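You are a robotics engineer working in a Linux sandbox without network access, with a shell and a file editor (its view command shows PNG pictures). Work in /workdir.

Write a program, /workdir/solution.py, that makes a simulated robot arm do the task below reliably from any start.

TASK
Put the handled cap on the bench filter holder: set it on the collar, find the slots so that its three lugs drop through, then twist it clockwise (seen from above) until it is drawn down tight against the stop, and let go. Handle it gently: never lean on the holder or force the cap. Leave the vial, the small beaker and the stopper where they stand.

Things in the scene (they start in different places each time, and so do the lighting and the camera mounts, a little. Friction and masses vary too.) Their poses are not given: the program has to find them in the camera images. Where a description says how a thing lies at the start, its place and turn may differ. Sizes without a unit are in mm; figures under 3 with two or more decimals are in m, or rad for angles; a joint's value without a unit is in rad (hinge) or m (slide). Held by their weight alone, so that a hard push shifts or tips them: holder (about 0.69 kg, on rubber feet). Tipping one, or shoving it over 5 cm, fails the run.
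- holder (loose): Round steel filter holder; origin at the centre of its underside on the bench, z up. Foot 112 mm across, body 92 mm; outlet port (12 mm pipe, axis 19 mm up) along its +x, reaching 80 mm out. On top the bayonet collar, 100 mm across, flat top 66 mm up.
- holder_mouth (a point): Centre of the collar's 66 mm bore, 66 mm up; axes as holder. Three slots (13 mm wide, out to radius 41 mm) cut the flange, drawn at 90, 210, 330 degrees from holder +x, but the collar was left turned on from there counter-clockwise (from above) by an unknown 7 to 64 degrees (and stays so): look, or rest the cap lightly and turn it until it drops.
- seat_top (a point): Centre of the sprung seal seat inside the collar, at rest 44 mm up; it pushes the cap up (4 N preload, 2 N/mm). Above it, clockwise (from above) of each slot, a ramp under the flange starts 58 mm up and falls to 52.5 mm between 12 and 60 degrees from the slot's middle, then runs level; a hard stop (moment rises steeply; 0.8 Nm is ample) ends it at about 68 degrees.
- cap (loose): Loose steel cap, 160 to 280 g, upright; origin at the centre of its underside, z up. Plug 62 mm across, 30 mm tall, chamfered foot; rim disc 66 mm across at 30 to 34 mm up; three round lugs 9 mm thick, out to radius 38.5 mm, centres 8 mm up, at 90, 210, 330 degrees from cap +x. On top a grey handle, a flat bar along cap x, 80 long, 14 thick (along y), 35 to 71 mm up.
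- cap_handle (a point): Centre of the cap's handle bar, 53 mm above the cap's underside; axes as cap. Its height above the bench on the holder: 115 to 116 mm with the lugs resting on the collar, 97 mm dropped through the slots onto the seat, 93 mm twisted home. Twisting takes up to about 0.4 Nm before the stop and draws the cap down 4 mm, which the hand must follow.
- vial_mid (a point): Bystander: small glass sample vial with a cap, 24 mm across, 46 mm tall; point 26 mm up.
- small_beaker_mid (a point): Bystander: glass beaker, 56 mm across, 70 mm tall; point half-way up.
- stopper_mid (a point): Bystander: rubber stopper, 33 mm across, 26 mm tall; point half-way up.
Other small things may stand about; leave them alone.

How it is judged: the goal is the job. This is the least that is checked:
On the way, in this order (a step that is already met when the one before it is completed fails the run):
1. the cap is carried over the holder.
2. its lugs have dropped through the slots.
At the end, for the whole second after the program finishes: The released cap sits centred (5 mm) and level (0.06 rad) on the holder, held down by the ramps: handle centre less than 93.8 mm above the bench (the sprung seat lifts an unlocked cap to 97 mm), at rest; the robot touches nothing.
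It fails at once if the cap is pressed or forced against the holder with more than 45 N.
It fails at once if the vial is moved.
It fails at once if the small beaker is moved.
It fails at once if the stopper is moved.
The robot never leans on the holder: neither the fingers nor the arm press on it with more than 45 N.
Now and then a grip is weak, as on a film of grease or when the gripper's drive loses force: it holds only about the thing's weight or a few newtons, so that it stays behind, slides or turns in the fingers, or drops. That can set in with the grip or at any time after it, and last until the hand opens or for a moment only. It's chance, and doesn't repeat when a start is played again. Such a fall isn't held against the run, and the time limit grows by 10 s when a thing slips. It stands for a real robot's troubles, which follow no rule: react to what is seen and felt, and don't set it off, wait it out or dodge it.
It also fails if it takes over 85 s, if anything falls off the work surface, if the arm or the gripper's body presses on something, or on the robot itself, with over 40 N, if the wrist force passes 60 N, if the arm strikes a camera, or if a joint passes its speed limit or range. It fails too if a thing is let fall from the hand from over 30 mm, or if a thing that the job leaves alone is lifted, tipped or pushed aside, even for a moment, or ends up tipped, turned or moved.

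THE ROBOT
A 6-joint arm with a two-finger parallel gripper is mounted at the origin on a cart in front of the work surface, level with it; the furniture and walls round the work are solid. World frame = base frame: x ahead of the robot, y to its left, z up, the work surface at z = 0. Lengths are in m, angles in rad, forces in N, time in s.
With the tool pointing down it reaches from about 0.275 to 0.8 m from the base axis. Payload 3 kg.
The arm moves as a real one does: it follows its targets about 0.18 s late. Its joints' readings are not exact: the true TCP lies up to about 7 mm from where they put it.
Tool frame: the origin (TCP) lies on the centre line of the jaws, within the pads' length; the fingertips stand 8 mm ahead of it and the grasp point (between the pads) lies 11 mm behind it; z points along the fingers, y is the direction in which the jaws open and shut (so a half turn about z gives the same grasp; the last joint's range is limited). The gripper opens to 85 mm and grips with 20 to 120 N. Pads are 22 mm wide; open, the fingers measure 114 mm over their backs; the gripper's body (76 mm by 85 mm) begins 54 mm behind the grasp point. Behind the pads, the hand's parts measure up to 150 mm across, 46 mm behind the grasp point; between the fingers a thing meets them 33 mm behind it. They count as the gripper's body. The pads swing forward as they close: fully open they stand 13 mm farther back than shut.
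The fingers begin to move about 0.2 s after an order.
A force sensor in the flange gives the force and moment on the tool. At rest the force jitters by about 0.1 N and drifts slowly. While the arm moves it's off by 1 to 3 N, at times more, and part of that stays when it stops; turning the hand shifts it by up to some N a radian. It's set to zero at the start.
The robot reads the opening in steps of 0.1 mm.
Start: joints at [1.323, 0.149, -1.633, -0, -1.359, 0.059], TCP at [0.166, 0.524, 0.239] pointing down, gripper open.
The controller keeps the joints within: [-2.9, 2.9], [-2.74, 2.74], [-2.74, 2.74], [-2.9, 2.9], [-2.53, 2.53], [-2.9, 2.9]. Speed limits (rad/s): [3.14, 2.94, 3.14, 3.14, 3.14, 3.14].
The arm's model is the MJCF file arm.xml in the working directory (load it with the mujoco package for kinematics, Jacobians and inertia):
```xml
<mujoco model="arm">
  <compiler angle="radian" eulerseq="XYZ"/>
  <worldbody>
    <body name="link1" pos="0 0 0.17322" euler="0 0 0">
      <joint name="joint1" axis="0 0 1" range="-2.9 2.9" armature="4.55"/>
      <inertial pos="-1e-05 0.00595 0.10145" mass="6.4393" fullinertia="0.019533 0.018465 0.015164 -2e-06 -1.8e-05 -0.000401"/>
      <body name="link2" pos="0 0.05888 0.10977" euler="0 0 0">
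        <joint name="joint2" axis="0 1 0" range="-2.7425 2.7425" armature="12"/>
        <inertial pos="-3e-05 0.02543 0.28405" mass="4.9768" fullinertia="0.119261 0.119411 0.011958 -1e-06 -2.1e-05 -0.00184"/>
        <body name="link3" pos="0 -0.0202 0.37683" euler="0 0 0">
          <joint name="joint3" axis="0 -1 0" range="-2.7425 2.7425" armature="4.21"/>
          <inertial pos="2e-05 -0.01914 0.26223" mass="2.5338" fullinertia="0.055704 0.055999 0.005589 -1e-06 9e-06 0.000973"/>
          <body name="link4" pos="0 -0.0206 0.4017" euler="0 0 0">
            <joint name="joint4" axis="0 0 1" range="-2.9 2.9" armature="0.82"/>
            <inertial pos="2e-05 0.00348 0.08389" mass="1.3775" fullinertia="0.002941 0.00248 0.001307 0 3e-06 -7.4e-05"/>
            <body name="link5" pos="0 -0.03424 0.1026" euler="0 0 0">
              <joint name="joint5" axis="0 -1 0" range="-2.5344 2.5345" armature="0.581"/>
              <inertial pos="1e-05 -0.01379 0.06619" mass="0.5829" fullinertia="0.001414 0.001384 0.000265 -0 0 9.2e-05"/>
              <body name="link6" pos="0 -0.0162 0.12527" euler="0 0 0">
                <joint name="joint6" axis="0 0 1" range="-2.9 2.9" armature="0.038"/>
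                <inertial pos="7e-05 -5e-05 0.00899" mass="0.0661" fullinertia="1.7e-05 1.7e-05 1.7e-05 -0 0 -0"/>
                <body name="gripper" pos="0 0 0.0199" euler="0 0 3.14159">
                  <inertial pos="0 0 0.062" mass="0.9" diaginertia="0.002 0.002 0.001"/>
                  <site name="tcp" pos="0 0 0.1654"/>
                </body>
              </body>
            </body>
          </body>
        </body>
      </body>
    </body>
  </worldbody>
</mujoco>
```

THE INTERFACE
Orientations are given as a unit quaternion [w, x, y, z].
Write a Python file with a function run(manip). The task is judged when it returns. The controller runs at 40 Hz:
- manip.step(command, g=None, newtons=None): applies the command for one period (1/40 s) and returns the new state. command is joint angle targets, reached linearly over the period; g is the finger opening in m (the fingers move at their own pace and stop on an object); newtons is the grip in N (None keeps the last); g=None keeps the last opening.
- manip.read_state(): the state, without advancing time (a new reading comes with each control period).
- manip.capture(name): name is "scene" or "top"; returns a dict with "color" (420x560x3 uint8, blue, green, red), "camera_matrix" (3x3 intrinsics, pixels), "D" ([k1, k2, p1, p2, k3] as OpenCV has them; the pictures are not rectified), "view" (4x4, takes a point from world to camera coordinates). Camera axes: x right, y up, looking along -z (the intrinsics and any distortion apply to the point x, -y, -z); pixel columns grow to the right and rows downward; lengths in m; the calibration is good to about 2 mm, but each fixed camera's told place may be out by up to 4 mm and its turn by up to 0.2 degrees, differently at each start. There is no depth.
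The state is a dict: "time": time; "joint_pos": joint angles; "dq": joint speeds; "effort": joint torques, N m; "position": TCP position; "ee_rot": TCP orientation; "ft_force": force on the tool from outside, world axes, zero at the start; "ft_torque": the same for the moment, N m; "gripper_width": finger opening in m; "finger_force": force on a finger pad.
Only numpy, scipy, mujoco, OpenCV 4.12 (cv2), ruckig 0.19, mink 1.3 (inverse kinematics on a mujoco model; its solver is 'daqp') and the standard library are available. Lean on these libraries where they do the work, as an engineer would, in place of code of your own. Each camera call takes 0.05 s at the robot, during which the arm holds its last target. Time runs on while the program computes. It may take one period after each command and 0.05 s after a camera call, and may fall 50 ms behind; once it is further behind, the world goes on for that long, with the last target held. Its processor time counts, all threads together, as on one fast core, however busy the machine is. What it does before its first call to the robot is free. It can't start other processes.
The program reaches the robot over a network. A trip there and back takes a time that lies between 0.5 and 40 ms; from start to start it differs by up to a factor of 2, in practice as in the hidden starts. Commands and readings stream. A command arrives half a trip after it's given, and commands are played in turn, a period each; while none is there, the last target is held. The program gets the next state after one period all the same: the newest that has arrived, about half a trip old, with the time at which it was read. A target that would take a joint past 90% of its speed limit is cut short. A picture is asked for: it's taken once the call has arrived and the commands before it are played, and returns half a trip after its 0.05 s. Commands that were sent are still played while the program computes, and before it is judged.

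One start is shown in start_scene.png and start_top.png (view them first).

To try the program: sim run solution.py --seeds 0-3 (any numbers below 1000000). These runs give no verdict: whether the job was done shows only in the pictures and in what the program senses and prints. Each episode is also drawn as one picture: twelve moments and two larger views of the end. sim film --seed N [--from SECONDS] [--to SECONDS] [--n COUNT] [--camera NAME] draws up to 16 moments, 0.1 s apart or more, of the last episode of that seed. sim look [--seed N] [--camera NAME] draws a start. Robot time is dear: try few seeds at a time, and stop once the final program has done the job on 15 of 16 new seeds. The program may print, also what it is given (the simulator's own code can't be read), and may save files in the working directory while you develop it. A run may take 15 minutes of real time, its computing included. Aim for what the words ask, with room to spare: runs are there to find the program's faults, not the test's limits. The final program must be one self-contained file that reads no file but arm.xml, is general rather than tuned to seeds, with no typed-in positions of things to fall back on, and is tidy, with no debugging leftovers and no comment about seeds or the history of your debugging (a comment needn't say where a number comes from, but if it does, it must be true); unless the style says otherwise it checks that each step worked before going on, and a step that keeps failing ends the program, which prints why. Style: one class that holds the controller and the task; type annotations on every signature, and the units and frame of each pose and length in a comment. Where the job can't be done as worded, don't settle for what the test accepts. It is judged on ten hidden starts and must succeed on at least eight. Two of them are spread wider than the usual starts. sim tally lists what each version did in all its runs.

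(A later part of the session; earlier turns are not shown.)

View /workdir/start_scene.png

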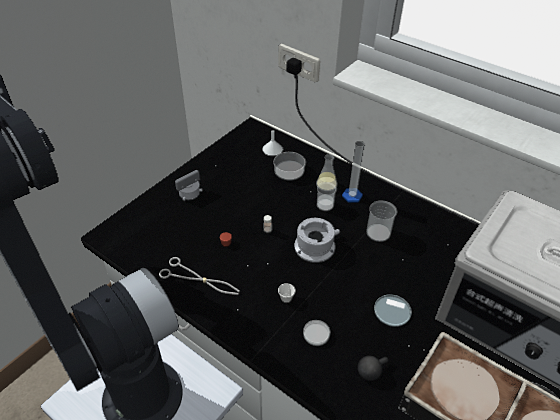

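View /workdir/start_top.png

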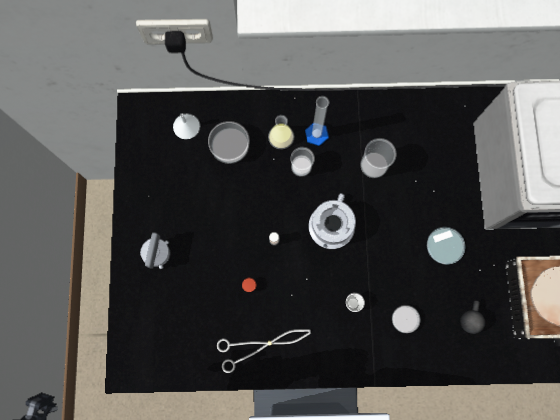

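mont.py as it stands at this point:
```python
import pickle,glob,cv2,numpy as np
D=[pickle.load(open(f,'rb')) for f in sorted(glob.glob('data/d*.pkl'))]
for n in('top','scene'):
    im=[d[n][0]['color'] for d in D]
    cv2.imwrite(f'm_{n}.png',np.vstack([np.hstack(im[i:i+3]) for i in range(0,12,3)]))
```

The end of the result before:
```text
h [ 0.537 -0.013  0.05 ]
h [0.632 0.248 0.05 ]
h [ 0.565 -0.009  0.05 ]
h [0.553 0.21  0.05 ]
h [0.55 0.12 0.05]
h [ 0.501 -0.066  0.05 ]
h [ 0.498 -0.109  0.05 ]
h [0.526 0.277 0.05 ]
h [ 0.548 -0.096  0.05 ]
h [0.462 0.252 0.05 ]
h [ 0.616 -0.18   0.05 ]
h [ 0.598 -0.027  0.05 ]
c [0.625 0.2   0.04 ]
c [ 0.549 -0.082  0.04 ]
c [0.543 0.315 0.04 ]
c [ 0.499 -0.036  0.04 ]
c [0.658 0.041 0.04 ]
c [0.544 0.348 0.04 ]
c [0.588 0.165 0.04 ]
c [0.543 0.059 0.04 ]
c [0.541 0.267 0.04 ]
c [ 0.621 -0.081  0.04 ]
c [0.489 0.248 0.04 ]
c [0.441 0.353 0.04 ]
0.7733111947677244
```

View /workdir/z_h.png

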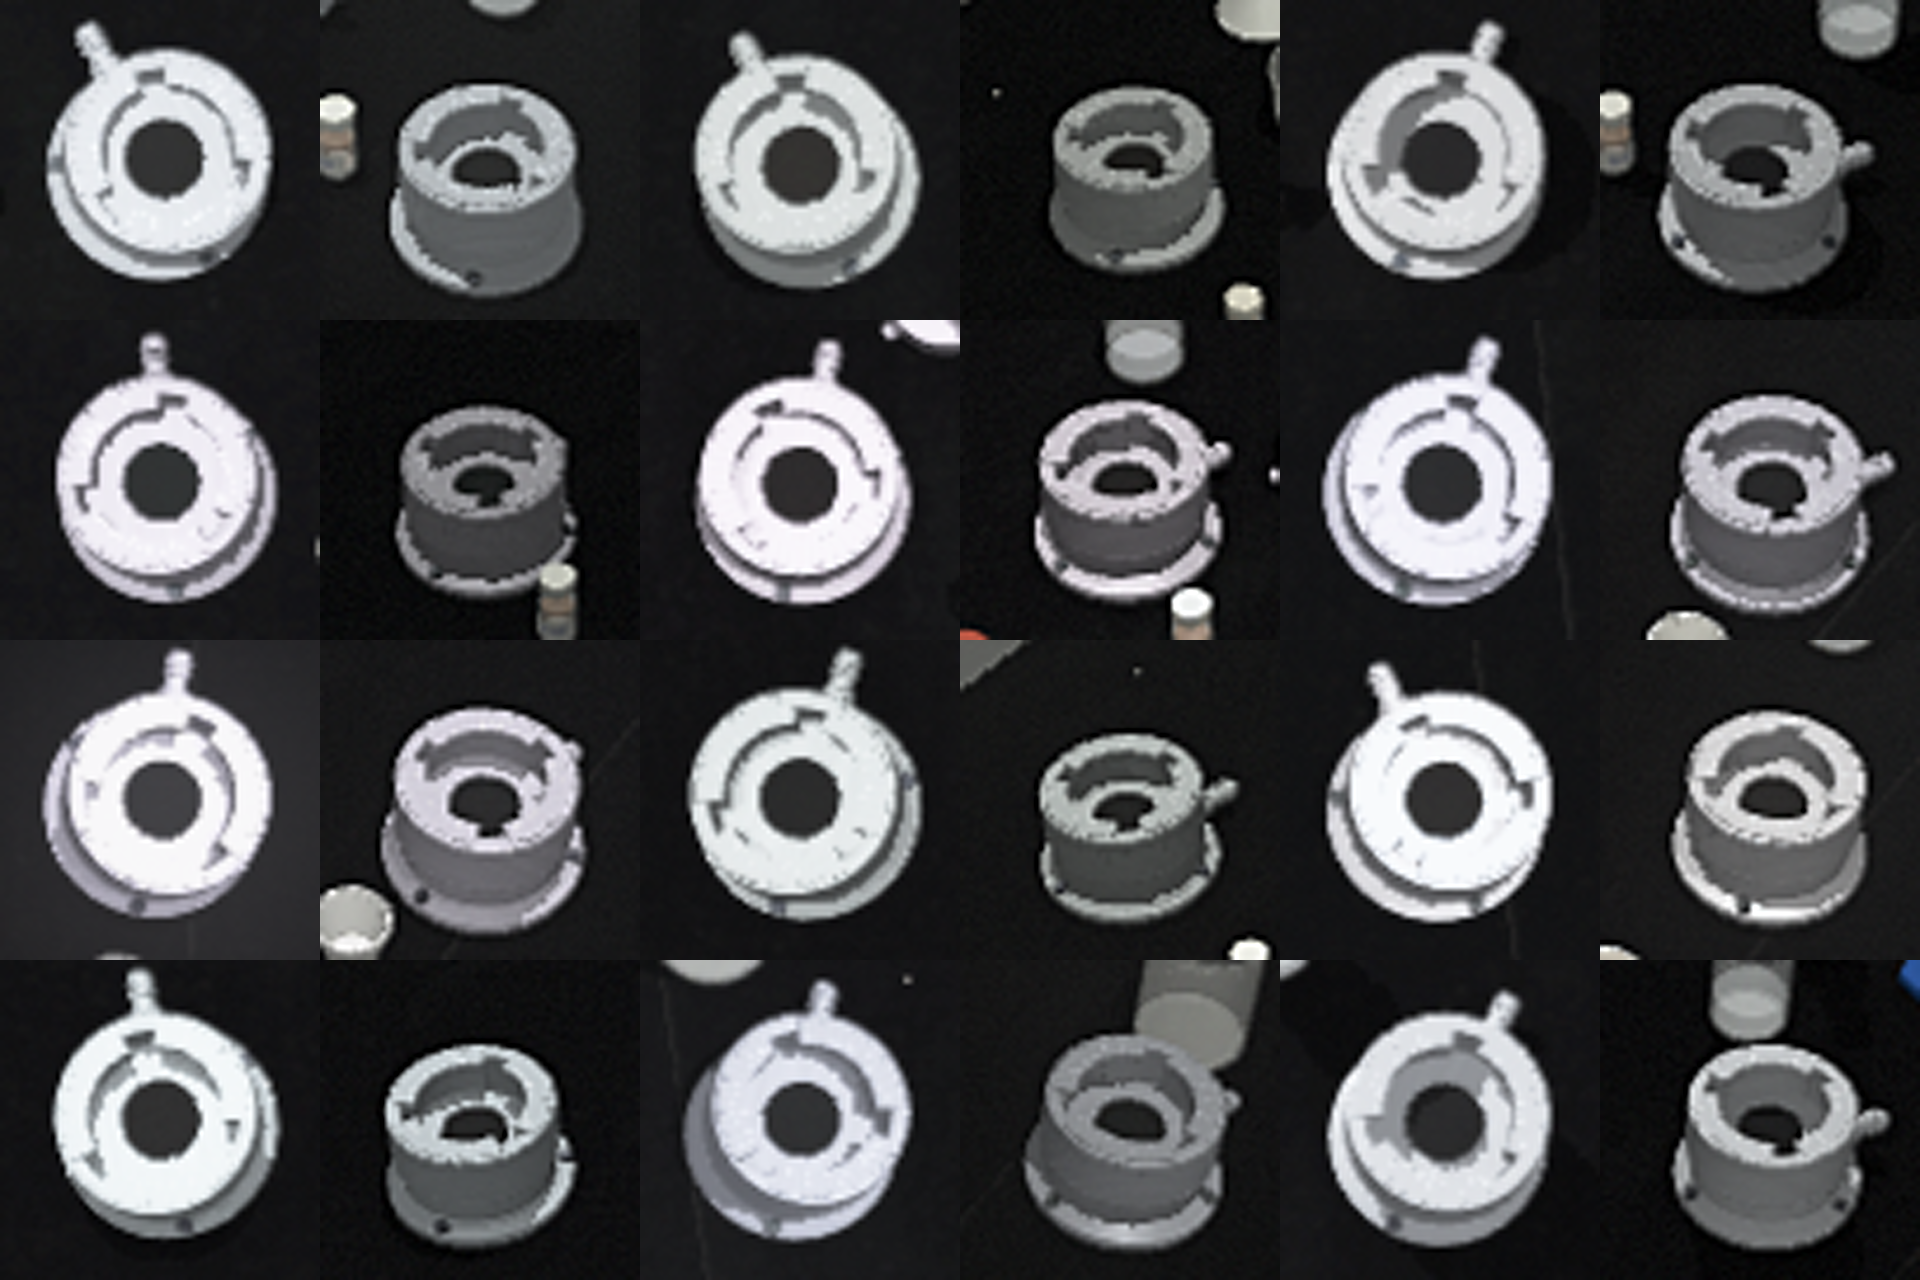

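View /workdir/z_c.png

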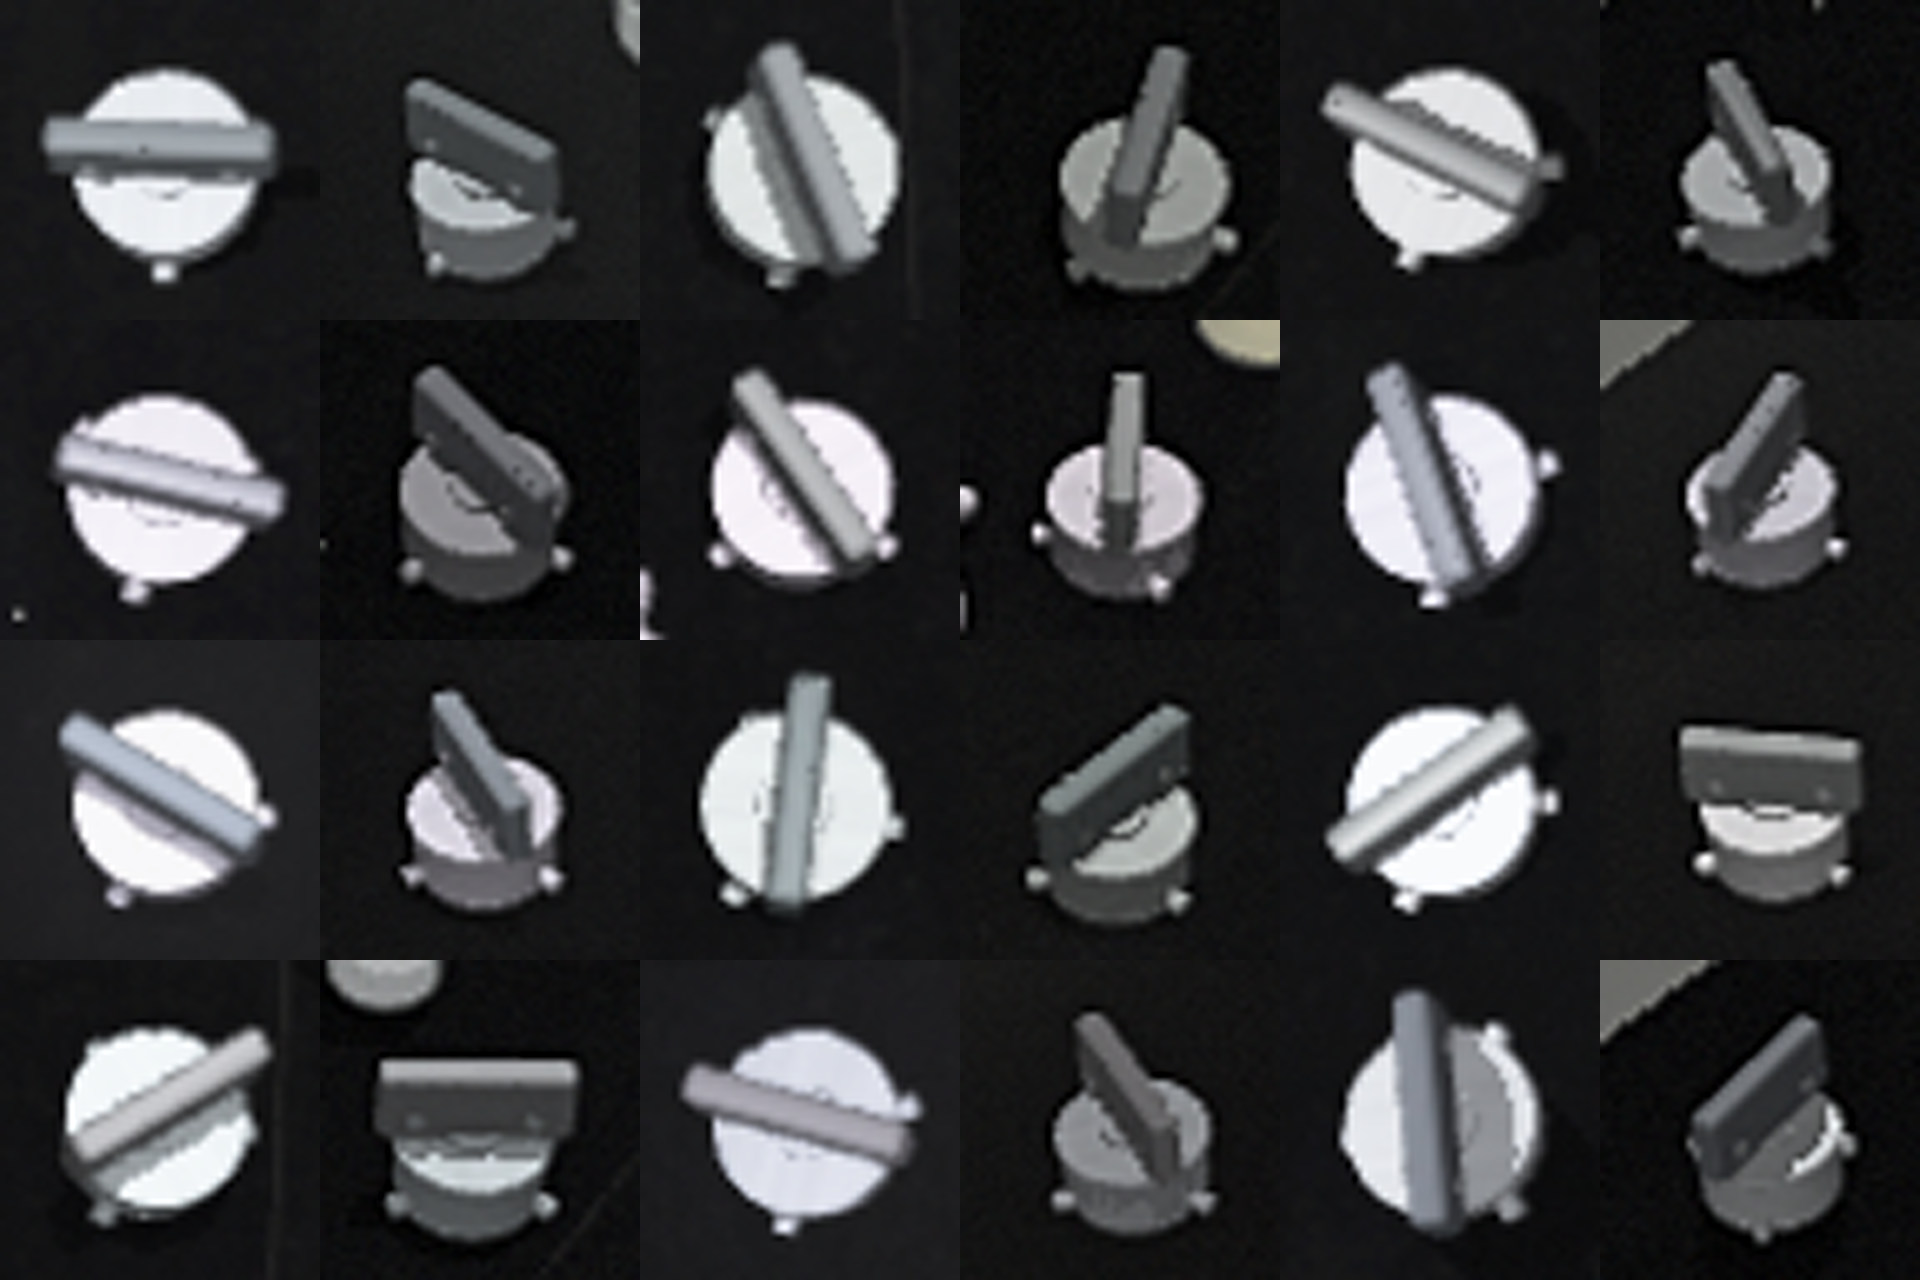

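```bash
cd /workdir; cat > vis.py <<'E'
from __future__ import annotations
import cv2, numpy as np
from scipy import ndimage, optimize
from scipy.spatial.transform import Rotation
Array=np.ndarray
def ring(r,z,n=48):
    a=np.arange(n)*2*np.pi/n
    return np.c_[r*np.cos(a),r*np.sin(a),np.full(n,z)]
def turn(p,yaw): return Rotation.from_euler('z',yaw).apply(p)
def pin(radius,r0,r1,z,az):
    c=ring(radius,0,12)
    return turn(np.vstack([np.c_[np.full(12,r),c[:,0],z+c[:,1]] for r in(r0,r1)]),az)
def lathe(*prof): return np.vstack([ring(r,z) for r,z in prof])
def cap_model(ch=.003,rr=.003):
    bar=np.array([(sx*(.04-a),sy*(.007-b),.053+sz*(.018-c)) for sx in(-1,1) for sy in(-1,1) for sz in(-1,1) for a,b,c in((0,rr,rr),(rr,0,rr),(rr,rr,0),(.3*rr,.3*rr,rr),(.3*rr,rr,.3*rr),(rr,.3*rr,.3*rr))])
    return [lathe((.031-ch,0),(.031,ch),(.031,.03)),*[pin(.0045,.03,.0385,.008,np.radians(a)) for a in(90,210,330)],lathe((.033,.03),(.033,.034)),bar]
def holder_model(fh=.008,cz=.05):
    return [lathe((.056,0),(.056,fh)),lathe((.046,0),(.046,.06)),lathe((.05,cz),(.05,.066)),pin(.006,.04,.08,.019,0)]
class View:
    def __init__(s,shot):
        s.K=np.array(shot['camera_matrix'],float);s.D=np.array(shot['D'],float)
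        s.T=np.diag([1,-1,-1.])@np.array(shot['view'])[:3]
        s.eye=-s.T[:,:3].T@s.T[:,3]
        s.gray=shot['color'].astype(np.float32).mean(2)
        sm=cv2.GaussianBlur(s.gray,(0,0),1.5)
        bg=cv2.morphologyEx(sm,cv2.MORPH_OPEN,np.ones((61,61),np.uint8))
        s.mask=np.clip((s.gray-bg-12)/20,0,1)
        s.spl=ndimage.spline_filter(s.gray)
    def px(s,p):
        q=p@s.T[:,:3].T+s.T[:,3];u=q[...,:2]/q[...,2:]
        r2=(u*u).sum(-1,keepdims=True)
        u=u*(1+s.D[0]*r2+s.D[1]*r2**2)
        return u*np.diag(s.K)[:2]+s.K[:2,2]
    def sample(s,img,uv): return ndimage.map_coordinates(img,[uv[...,1],uv[...,0]],order=1,mode='nearest')
def place(p,pose): 
    c,sn=np.cos(pose[3]),np.sin(pose[3])
    return p@np.array([[c,sn,0],[-sn,c,0],[0,0,1]])+pose[:3]
def match(v,model,pose,reach=5):
    pts=[v.px(place(p,pose)) for p in model]
    al=np.vstack(pts);lo=np.floor(al.min(0)).astype(int)-4;sz=np.ceil(al.max(0)).astype(int)+5-lo
    big=np.zeros((sz[1]*4,sz[0]*4),np.uint8)
    for p in pts: cv2.fillConvexPoly(big,cv2.convexHull(np.round((p-lo)*4+1.5).astype(np.int32)),255)
    sil=cv2.resize(big,tuple(sz),interpolation=cv2.INTER_AREA).astype(np.float32)/255
    k=np.ones((5,5),np.uint8)
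    band=cv2.dilate(sil,k)-cv2.erode(sil,k)
    t=(2*sil-1)*band
    win=cv2.getRectSubPix(v.mask,tuple(int(a) for a in sz+2*reach),tuple(lo+(sz-1)/2))
    r=cv2.matchTemplate(2*win-1,t,cv2.TM_CCORR)/np.abs(t).sum()
    _,m,_,loc=cv2.minMaxLoc(r)
    J=(v.px(pose[:3]+np.eye(3)[:2]*.001)-v.px(pose[:3])).T/.001
    out=pose.copy();out[:2]+=np.linalg.solve(J,np.array(loc)-reach)
    return m,out
def outline(v,model,pose):
    px=[v.px(place(p,pose)).astype(np.float32) for p in model]
    idx=[cv2.convexHull(p,returnPoints=False)[:,0] for p in px]
    P=[];N=[]
    for k,(part,p,i) in enumerate(zip(model,px,idx)):
        i=np.r_[i,i[0]];d=np.diff(p[i],axis=0);L=np.hypot(*d.T)+1e-9;S=np.r_[0,np.cumsum(L)]
        t=np.arange(.3,S[-1],.7);e=np.searchsorted(S,t)-1;f=((t-S[e])/L[e])[:,None]
        q=part[i[e]]*(1-f)+part[i[e+1]]*f;uv=p[i[e]]*(1-f)+p[i[e+1]]*f
        n=np.c_[d[e,1],-d[e,0]]/L[e,None]
        keep=np.ones(len(t),bool)
        for j,(p2,i2) in enumerate(zip(px,idx)):
            if j!=k: keep&=[cv2.pointPolygonTest(p2[i2],tuple(map(float,a)),False)<0 and cv2.pointPolygonTest(p2[i2],tuple(map(float,a+1.5*b)),False)<0 for a,b in zip(uv,n)]
        P.append(q[keep]);N.append(n[keep])
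    return np.vstack(P),np.vstack(N)
def edges(v,uv,n,reach):
    t=np.arange(-reach,reach+.01,.1)
    g=uv[:,None]+t[None,:,None]*n[:,None]
    a=v.sample(v.gray,g-.6*n[:,None]);b=v.sample(v.gray,g+.6*n[:,None])
    drop=a-b
    dark=v.sample(v.mask,g+1.7*n[:,None])<.5
    sc=np.where(dark,drop,0)
    k=sc.argmax(1);pk=sc.max(1)
    w=np.clip(drop-.6*pk[:,None],0,None)*(np.abs(t-t[k][:,None])<.8)
    off=(w*t).sum(1)/(w.sum(1)+1e-9)
    return uv+off[:,None]*n,(pk>12)&(k>0)&(k<len(t)-1)
def refine(v,model,pose,free=(0,1,3),zmax=1,full=False):
    pose=pose.copy();free=list(free)
    for reach in(2.5,2,1.5):
        P,N=outline(v,model,pose);k=P[:,2]<zmax;P,N=P[k],N[k]
        E,ok=edges(v,v.px(place(P,pose)),N,reach)
        def res(x):
            p=pose.copy();p[free]=x
            return ((E-v.px(place(P,p)))*N).sum(1)[ok]
        r=optimize.least_squares(res,pose[free],loss='cauchy',f_scale=.4,x_scale='jac')
        pose[free]=r.x
    q=(np.abs(r.fun)<.6).sum()/len(P)
    if full: return pose,q,r.fun,P[ok],E[ok]
    return pose,q
def find(views,model,radius,z):
    top=views[0]
    xs=np.arange(.25,.82,.002);ys=np.arange(-.45,.55,.002)
    G=np.stack(np.broadcast_arrays(xs[:,None],ys[None],z),-1)
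    m=ndimage.binary_fill_holes(top.sample(top.mask,top.px(G))>.5)
    d=cv2.distanceTransform(m.astype(np.uint8),cv2.DIST_L2,5)*.002
    pk=(d==ndimage.maximum_filter(d,21))&(d>.75*radius)&(d<1.35*radius)
    out=[];seen=[]
    for p in G[pk]:
        if any(np.hypot(*(p-q)[:2])<.02 for q in seen):continue
        seen.append(p)
        best=[]
        for yaw in np.radians(np.arange(0,360,10)):
            ms=[match(v,model,np.array([p[0],p[1],0,yaw])) for v in views]
            best.append((np.mean([a for a,_ in ms]),[b for _,b in ms]))
        k=int(np.argmax([b[0] for b in best]))
        out.append(best[k]+(best[(k+18)%36][0],))
    return sorted(out,key=lambda o:-o[0])
def slots(views,poses):
    a=np.radians(np.arange(0,360,1.));tot=0;each=[]
    for v,p in zip(views,poses):
        def prof(rs): return np.mean([v.sample(v.gray,v.px(ring(r,.066,360)+p[:3])) for r in rs],0)
        i=prof((.036,.0375,.039));o=np.median(prof((.044,.046)))
        d=np.clip(1-i/o,0,.3)
        d=ndimage.uniform_filter1d(d,19,mode='wrap').reshape(3,120).sum(0)
        each.append(d);tot=tot+d
    return [int(e.argmax()) for e in each],int(tot.argmax()),tot.max()-np.median(tot)
if __name__=='__main__':
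    import pickle,glob,time
    np.set_printoptions(precision=1,suppress=True,linewidth=200)
    R=[];T=[]
    for f in sorted(glob.glob('data/d*.pkl')):
        d=pickle.load(open(f,'rb'));t=time.process_time()
        vs=[View(d[n][0]) for n in('top','scene')];rec=[vs]
        for nm,M,r,z in(('cap',cap_model(),.033,.034),('hol',holder_model(),.053,.04)):
            o=find(vs,M,r,z)
            fs=[refine(v,M,p,full=True) for v,p in zip(vs,o[0][1])]
            print(nm,[round(float(a[0]),2) for a in o[:3]],'flip %.2f'%o[0][2],*[(f[0]*[1e3,1e3,1,57.3],'q%.2f m%.2f s%.2f'%(f[1],np.median(f[2]),f[2].std())) for f in fs],(fs[0][0]-fs[1][0])*[1e3,1e3,1,57.3])
            rec.append([f[0] for f in fs])
            for v,f in zip(vs,fs):
                c=v.px(f[0][:3]+[0,0,.035]).astype(int)-32
                im=cv2.cvtColor(cv2.resize(v.gray[c[1]:c[1]+64,c[0]:c[0]+64].astype(np.uint8),None,fx=7,fy=7,interpolation=cv2.INTER_NEAREST),cv2.COLOR_GRAY2BGR)
                for pts,col in((v.px(place(f[3],f[0])),(0,255,0)),(f[4],(0,0,255))):
                    for u in pts: cv2.circle(im,tuple(np.round((u-c+.5)*7-.5).astype(int)),1,col,-1)
                T.append(im)
        s=slots(vs,rec[2]);print('  slots',s,'rel',(s[1]-90-np.degrees(rec[2][0][3]))%120,'t',time.process_time()-t);R.append(rec)
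    pickle.dump([r[1:] for r in R],open('fits.pkl','wb'))
    cv2.imwrite('fit.png',np.vstack([np.hstack(T[i:i+4]) for i in (0,16,40)]))
E
python vis.py | sed 's/array//g'
```

View /workdir/fit.png

```text
cap [0.91, 0.61, 0.57] flip 0.84 (([627.5, 199.8,   0. ,  88.2]), 'q0.79 m-0.20 s0.40') (([624. , 200.5,   0. ,  87.2]), 'q0.96 m-0.05 s0.23') [ 3.4 -0.7  0.   1. ]
hol [0.92, 0.41, 0.27] flip 0.85 (([540.1, -14.3,   0. ,  27.4]), 'q0.95 m-0.12 s0.27') (([536.7, -13.7,   0. ,  19.9]), 'q0.91 m-0.04 s0.30') [ 3.3 -0.6  0.   7.5]
  slots ([11, 13], 12, np.float32(1.4150553)) rel 14.563332966271872 t 7.0482503659999995
cap [0.94, 0.62, 0.56] flip 0.84 (([548.1, -83. ,   0. , 199.8]), 'q0.79 m-0.08 s0.43') (([552.9, -86.6,   0. , 200.3]), 'q0.94 m-0.10 s0.27') [-4.9  3.6  0.  -0.5]
hol [0.88, 0.44, 0.27] flip 0.84 (([635.2, 252.3,   0. ,  25.8]), 'q0.97 m-0.21 s0.23') (([640.6, 250.2,   0. ,  30.1]), 'q0.84 m-0.06 s0.39') [-5.4  2.1  0.  -4.3]
  slots ([5, 4], 5, np.float32(1.6874294)) rel 9.191976644638146 t 5.417234198000001
cap [0.91, 0.55, 0.53] flip 0.83 (([545.1, 316.4,   0. ,  61.9]), 'q0.79 m-0.08 s0.38') (([540.3, 321.5,   0. ,  61.8]), 'q0.94 m-0.10 s0.25') [ 4.8 -5.   0.   0. ]
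hol [0.85, 0.44, 0.28] flip 0.79 (([567.8,  -8.4,   0. , 336.6]), 'q0.97 m-0.13 s0.22') (([563.2,  -3.6,   0. , 336.9]), 'q0.87 m-0.24 s0.31') [ 4.5 -4.8  0.  -0.3]
  slots ([113, 112], 113, np.float32(1.6709138)) rel 46.411094100858634 t 2.688959358
cap [0.85, 0.6, 0.55] flip 0.77 (([500.6, -36.8,   0. ,  74.8]), 'q0.84 m-0.15 s0.34') (([500.7, -33.4,   0. ,  75.6]), 'q0.93 m-0.13 s0.28') [-0.1 -3.4  0.  -0.7]
hol [0.84, 0.43, 0.28] flip 0.80 (([557.3, 211.5,   0. ,   4.9]), 'q0.99 m-0.15 s0.18') (([558.4, 214.8,   0. ,  -2. ]), 'q0.70 m-0.06 s0.51') [-1.1 -3.4  0.   7. ]
  slots ([110, 108], 109, np.float32(1.5341271)) rel 14.061457324448604 t 6.565118865000002
cap [0.92, 0.6, 0.55] flip 0.82 (([657.8,  41.7,   0. ,  31.7]), 'q0.73 m-0.11 s0.37') (([660. ,  43.3,   0. ,  32.2]), 'q0.91 m-0.08 s0.26') [-2.2 -1.5  0.  -0.5]
hol [0.9, 0.39, 0.27] flip 0.81 (([553.2, 120.8,   0. , 347.6]), 'q0.95 m-0.24 s0.23') (([554.1, 121.4,   0. , 349.7]), 'q0.61 m-0.15 s0.43') [-0.9 -0.6  0.  -2.1]
  slots ([24, 25], 24, np.float32(1.368537)) rel 66.42221810339367 t 2.8605635580000026
cap [0.9, 0.59, 0.53] flip 0.82 (([544.9, 350.1,   0. , 197.4]), 'q0.79 m-0.11 s0.28') (([543.9, 351.7,   0. , 198.6]), 'q0.91 m-0.14 s0.27') [ 1.1 -1.6  0.  -1.2]
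hol [0.87, 0.43, 0.27] flip 0.81 (([504.1, -67.5,   0. , 335.8]), 'q0.98 m-0.18 s0.21') (([505.7, -67.2,   0. , 337.3]), 'q0.68 m-0.28 s0.40') [-1.6 -0.4  0.  -1.5]
  slots ([102, 104], 103, np.float32(1.5055184)) rel 37.253350791175876 t 8.747919863000003
cap [0.9, 0.54, 0.51] flip 0.81 (([590.1, 165.3,   0. ,  62.9]), 'q0.71 m-0.15 s0.43') (([592.1, 169.8,   0. ,  61.6]), 'q0.94 m-0.03 s0.27') [-2.1 -4.6  0.   1.3]
hol [0.9, 0.45, 0.27] flip 0.79 (([ 501.4, -110.6,    0. ,  352.9]), 'q0.98 m-0.13 s0.20') (([ 504.2, -105.9,    0. ,  358.5]), 'q0.87 m-0.07 s0.61') [-2.8 -4.7  0.  -5.6]
  slots ([96, 96], 96, np.float32(1.5857692)) rel 13.12489655254177 t 7.168839530999996
cap [0.88, 0.55, 0.54] flip 0.77 (([543.9,  61.4,   0. , 172.5]), 'q0.88 m-0.10 s0.30') (([539.5,  60.7,   0. , 173.4]), 'q0.89 m-0.16 s0.29') [ 4.4  0.8  0.  -0.8]
hol [0.86, 0.44, 0.27] flip 0.79 (([528.9, 279.9,   0. , 344.5]), 'q0.97 m-0.19 s0.25') (([524.6, 278.1,   0. , 346.2]), 'q0.64 m-0.17 s0.47') [ 4.3  1.8  0.  -1.7]
  slots ([110, 107], 108, np.float32(1.4878274)) rel 33.54637074385158 t 4.808933742000001
cap [0.94, 0.6, 0.55] flip 0.83 (([543.8, 268.8,   0. , 300.5]), 'q0.76 m-0.15 s0.40') (([549.3, 270.8,   0. , 299.5]), 'q0.93 m-0.14 s0.26') [-5.5 -2.   0.   1. ]
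hol [0.87, 0.44, 0.25] flip 0.81 (([551. , -98.9,   0. ,  16.5]), 'q0.97 m-0.09 s0.23') (([559.2, -96.3,   0. ,  57.6]), 'q0.87 m-0.06 s0.38') [ -8.2  -2.6   0.  -41.2]
  slots ([20, 21], 21, np.float32(1.4151247)) rel 34.53849565770756 t 3.0667570459999993
cap [0.87, 0.55, 0.55] flip 0.79 (([624.8, -80. ,   0. , 304.4]), 'q0.79 m-0.14 s0.42') (([620.1, -76.2,   0. , 305.2]), 'q0.94 m-0.07 s0.27') [ 4.6 -3.8  0.  -0.8]
hol [0.89, 0.44, 0.27] flip 0.84 (([464.5, 253.7,   0. ,  16. ]), 'q0.96 m-0.15 s0.24') (([460.4, 259.5,   0. ,  29.1]), 'q0.91 m-0.02 s0.34') [  4.1  -5.9   0.  -13.1]
  slots ([19, 17], 19, np.float32(1.598926)) rel 33.004154981552944 t 5.972706981999998
cap [0.93, 0.56, 0.55] flip 0.83 (([489.7, 248.2,   0. ,  67. ]), 'q0.84 m-0.23 s0.28') (([493.6, 251.6,   0. ,  67.4]), 'q0.94 m-0.08 s0.26') [-3.9 -3.4  0.  -0.4]
hol [0.87, 0.44, 0.18] flip 0.77 (([ 619.4, -182.4,    0. ,  339.8]), 'q0.94 m-0.19 s0.22') (([ 625.8, -180.2,    0. ,  338.9]), 'q0.69 m-0.21 s0.37') [-6.4 -2.2  0.   0.8]
  slots ([10, 11], 11, np.float32(1.0669295)) rel 61.233181720220216 t 4.882522073000004
cap [0.92, 0.55, 0.55] flip 0.82 (([442.9, 356. ,   0. ,   8.2]), 'q0.76 m-0.20 s0.38') (([441.7, 355. ,   0. ,   9.1]), 'q0.99 m-0.05 s0.16') [ 1.2  1.   0.  -0.9]
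hol [0.87, 0.44, 0.27] flip 0.78 (([602.1, -28.4,   0. , 333.2]), 'q0.99 m-0.14 s0.19') (([602.1, -28.6,   0. , 332.7]), 'q0.88 m-0.25 s0.28') [0.1 0.1 0.  0.5]
  slots ([107, 105], 107, np.float32(1.6675849)) rel 43.84014535634759 t 6.7170583420000085
```

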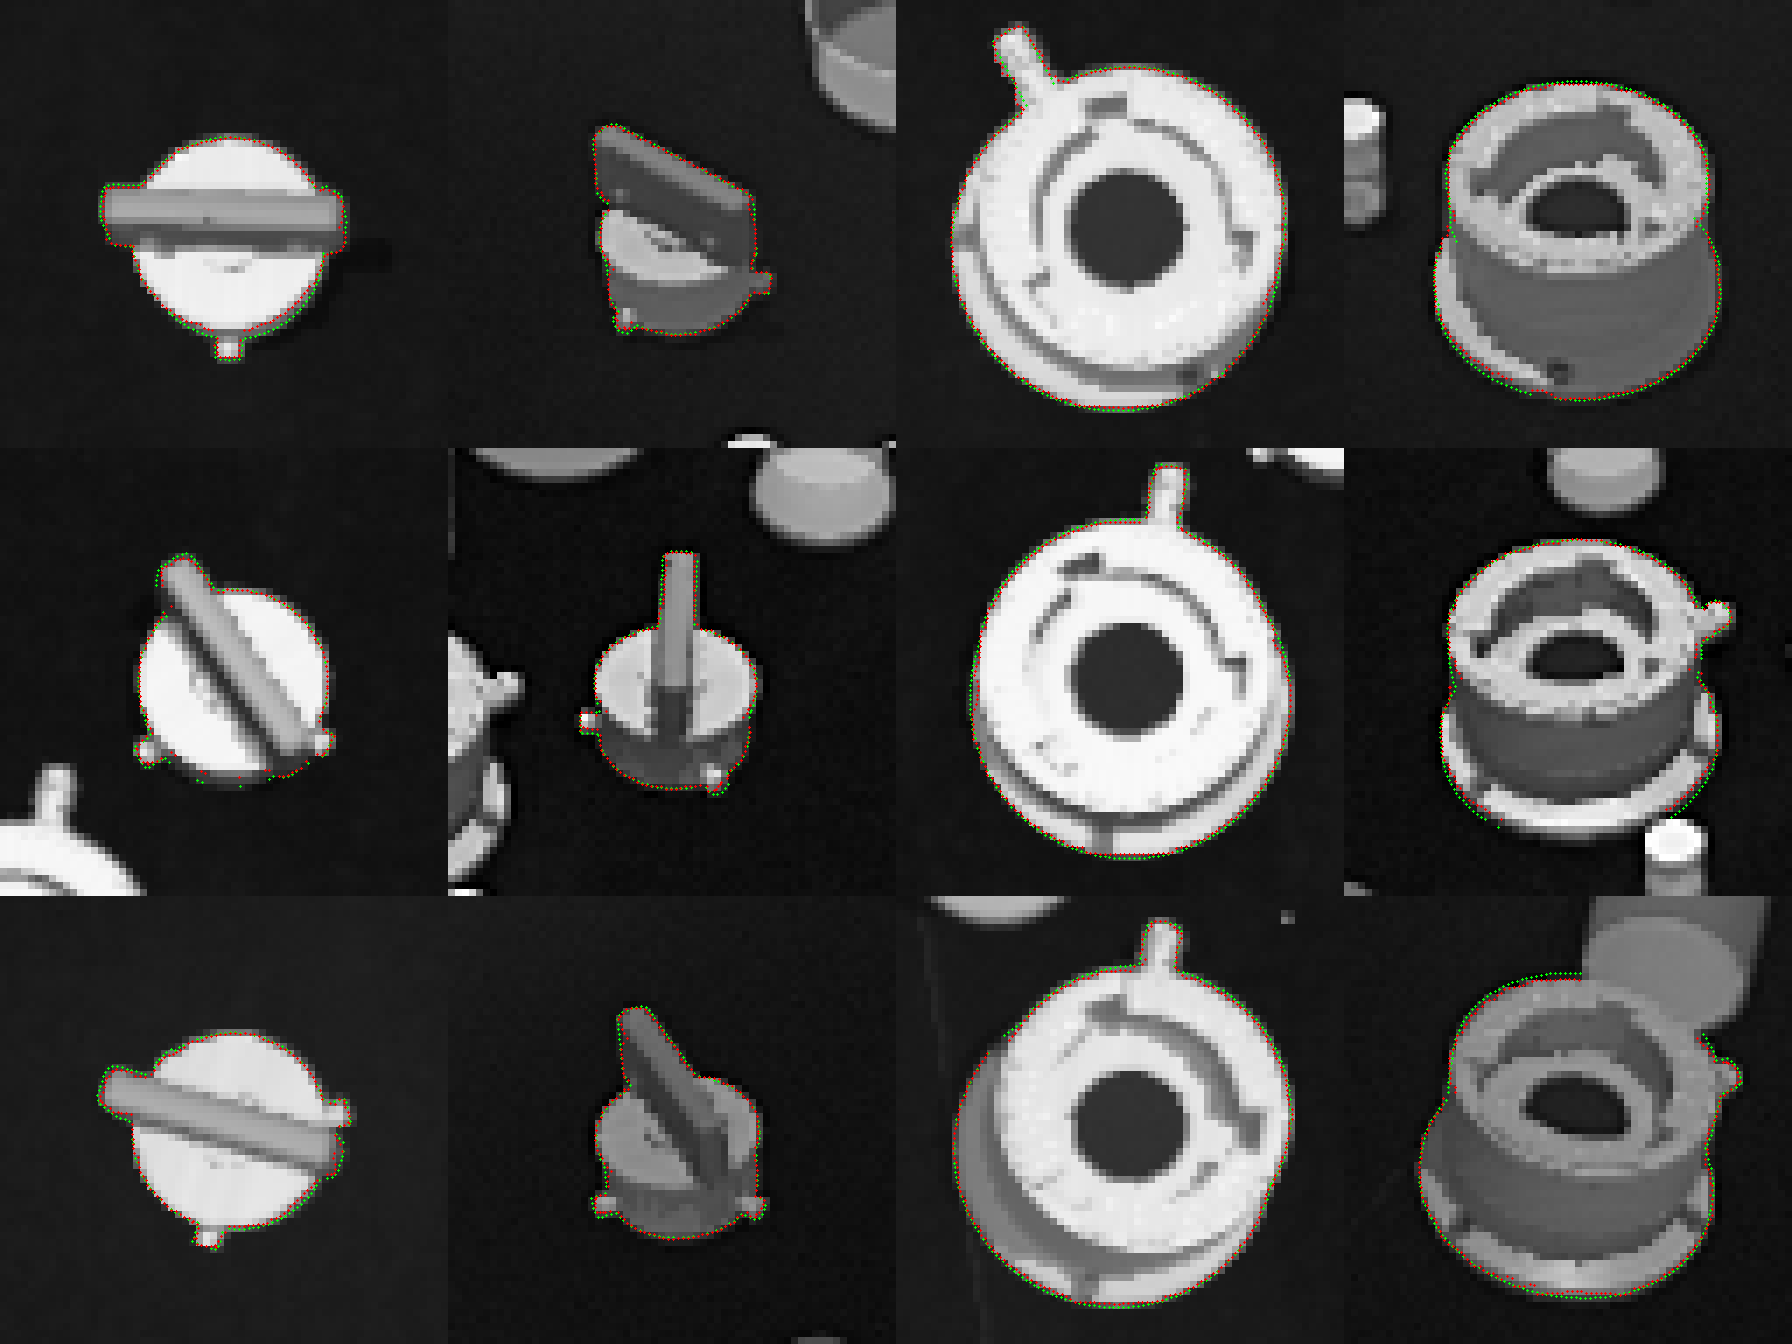

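```bash
cd /workdir; cat > t2.py <<'E'
from vis import *
import pickle,glob
np.set_printoptions(precision=1,suppress=True,linewidth=200)
F=pickle.load(open('fits.pkl','rb'))
def edges2(v,uv,n,reach):
    t=np.arange(-reach,reach+.01,.1)
    g=uv[:,None]+t[None,:,None]*n[:,None]
    drop=v.sample(v.gray,g-.6*n[:,None])-v.sample(v.gray,g+.6*n[:,None])
    k=drop.argmax(1);pk=drop.max(1)
    w=np.clip(drop-.6*pk[:,None],0,None)*(np.abs(t-t[k][:,None])<.8)
    off=(w*t).sum(1)/(w.sum(1)+1e-9)
    return uv+off[:,None]*n,(pk>10)&(k>0)&(k<len(t)-1)
def rim(v,pose,r=.05,z=.066):
    p=pose.copy();P=ring(r,z,120)
    for reach in (2,1.5):
        uv=v.px(P+p[:3]);d=np.roll(uv,-1,0)-np.roll(uv,1,0);N=np.c_[-d[:,1],d[:,0]];N/=np.hypot(*N.T)[:,None]
        E,ok=edges2(v,uv,N,reach)
        f=lambda x:((E-v.px(P+[x[0],x[1],0]))*N).sum(1)[ok]-x[2]
        r_=optimize.least_squares(f,np.r_[p[:2],0],loss='cauchy',f_scale=.4,x_scale='jac');p[:2]=r_.x[:2]
    return p,ok.mean(),r_.x[2],r_.fun.std()
for f,(c,h) in zip(sorted(glob.glob('data/d*.pkl')),F):
    d=pickle.load(open(f,'rb'));vs=[View(d[n][0]) for n in('top','scene')]
    p,q,b,s=rim(vs[1],h[1])
    lo=refine(vs[1],cap_model(),c[1],free=(0,1),zmax=.03,full=True)
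    print('rim-sil',(p-h[1])[:2]*1e3,'%.2f %.2f %.2f'%(q,b,s),' cons sil',((h[0]-h[1])-(c[0]-c[1]))[:2]*1e3,'cons rim',((h[0]-p)-(c[0]-c[1]))[:2]*1e3,' low-full',(lo[0]-c[1])[:2]*1e3,'%.2f'%lo[1])
E
python t2.py
```

```text
rim-sil [-1.  -0.8] 0.99 -0.05 0.14  cons sil [-0.1  0. ] cons rim [0.9 0.9]  low-full [-0.  0.] 0.93
rim-sil [-1.1 -1.4] 0.97 -0.06 0.20  cons sil [-0.5 -1.4] cons rim [ 0.6 -0. ]  low-full [0.2 0.3] 0.96
rim-sil [-1.2 -0.4] 0.99 -0.07 0.21  cons sil [-0.2  0.2] cons rim [1.  0.7]  low-full [0.1 0.2] 0.97
rim-sil [-2.2 -1.8] 0.97 -0.04 0.26  cons sil [-1.  0.] cons rim [1.2 1.8]  low-full [0.2 0.2] 0.86
rim-sil [-0.5 -0.1] 0.96 -0.06 0.25  cons sil [1.3 1. ] cons rim [1.7 1.1]  low-full [0.2 0.3] 0.83
rim-sil [-0.7 -0.5] 0.98 -0.08 0.29  cons sil [-2.7  1.3] cons rim [-2.   1.8]  low-full [0.2 0.4] 0.84
rim-sil [-1.4 -1. ] 0.97 -0.04 0.15  cons sil [-0.7 -0.2] cons rim [0.6 0.8]  low-full [-0.1  0.2] 0.90
rim-sil [-0.3 -0.2] 0.97 -0.07 0.16  cons sil [-0.1  1.1] cons rim [0.2 1.2]  low-full [0.3 1.1] 0.86
rim-sil [-2.3 -0.9] 0.98 -0.01 0.27  cons sil [-2.7 -0.6] cons rim [-0.4  0.3]  low-full [0.3 0.1] 0.83
rim-sil [-1.  -1.6] 1.00 0.03 0.19  cons sil [-0.5 -2. ] cons rim [ 0.5 -0.4]  low-full [0.3 0.1] 0.91
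rim-sil [-3.7 -1.2] 0.97 -0.06 0.27  cons sil [-2.5  1.2] cons rim [1.1 2.4]  low-full [ 0.2 -0.2] 0.89
rim-sil [-1.1 -0. ] 1.00 -0.27 0.20  cons sil [-1.1 -0.8] cons rim [-0.  -0.8]  low-full [0.1 0.2] 0.98
```

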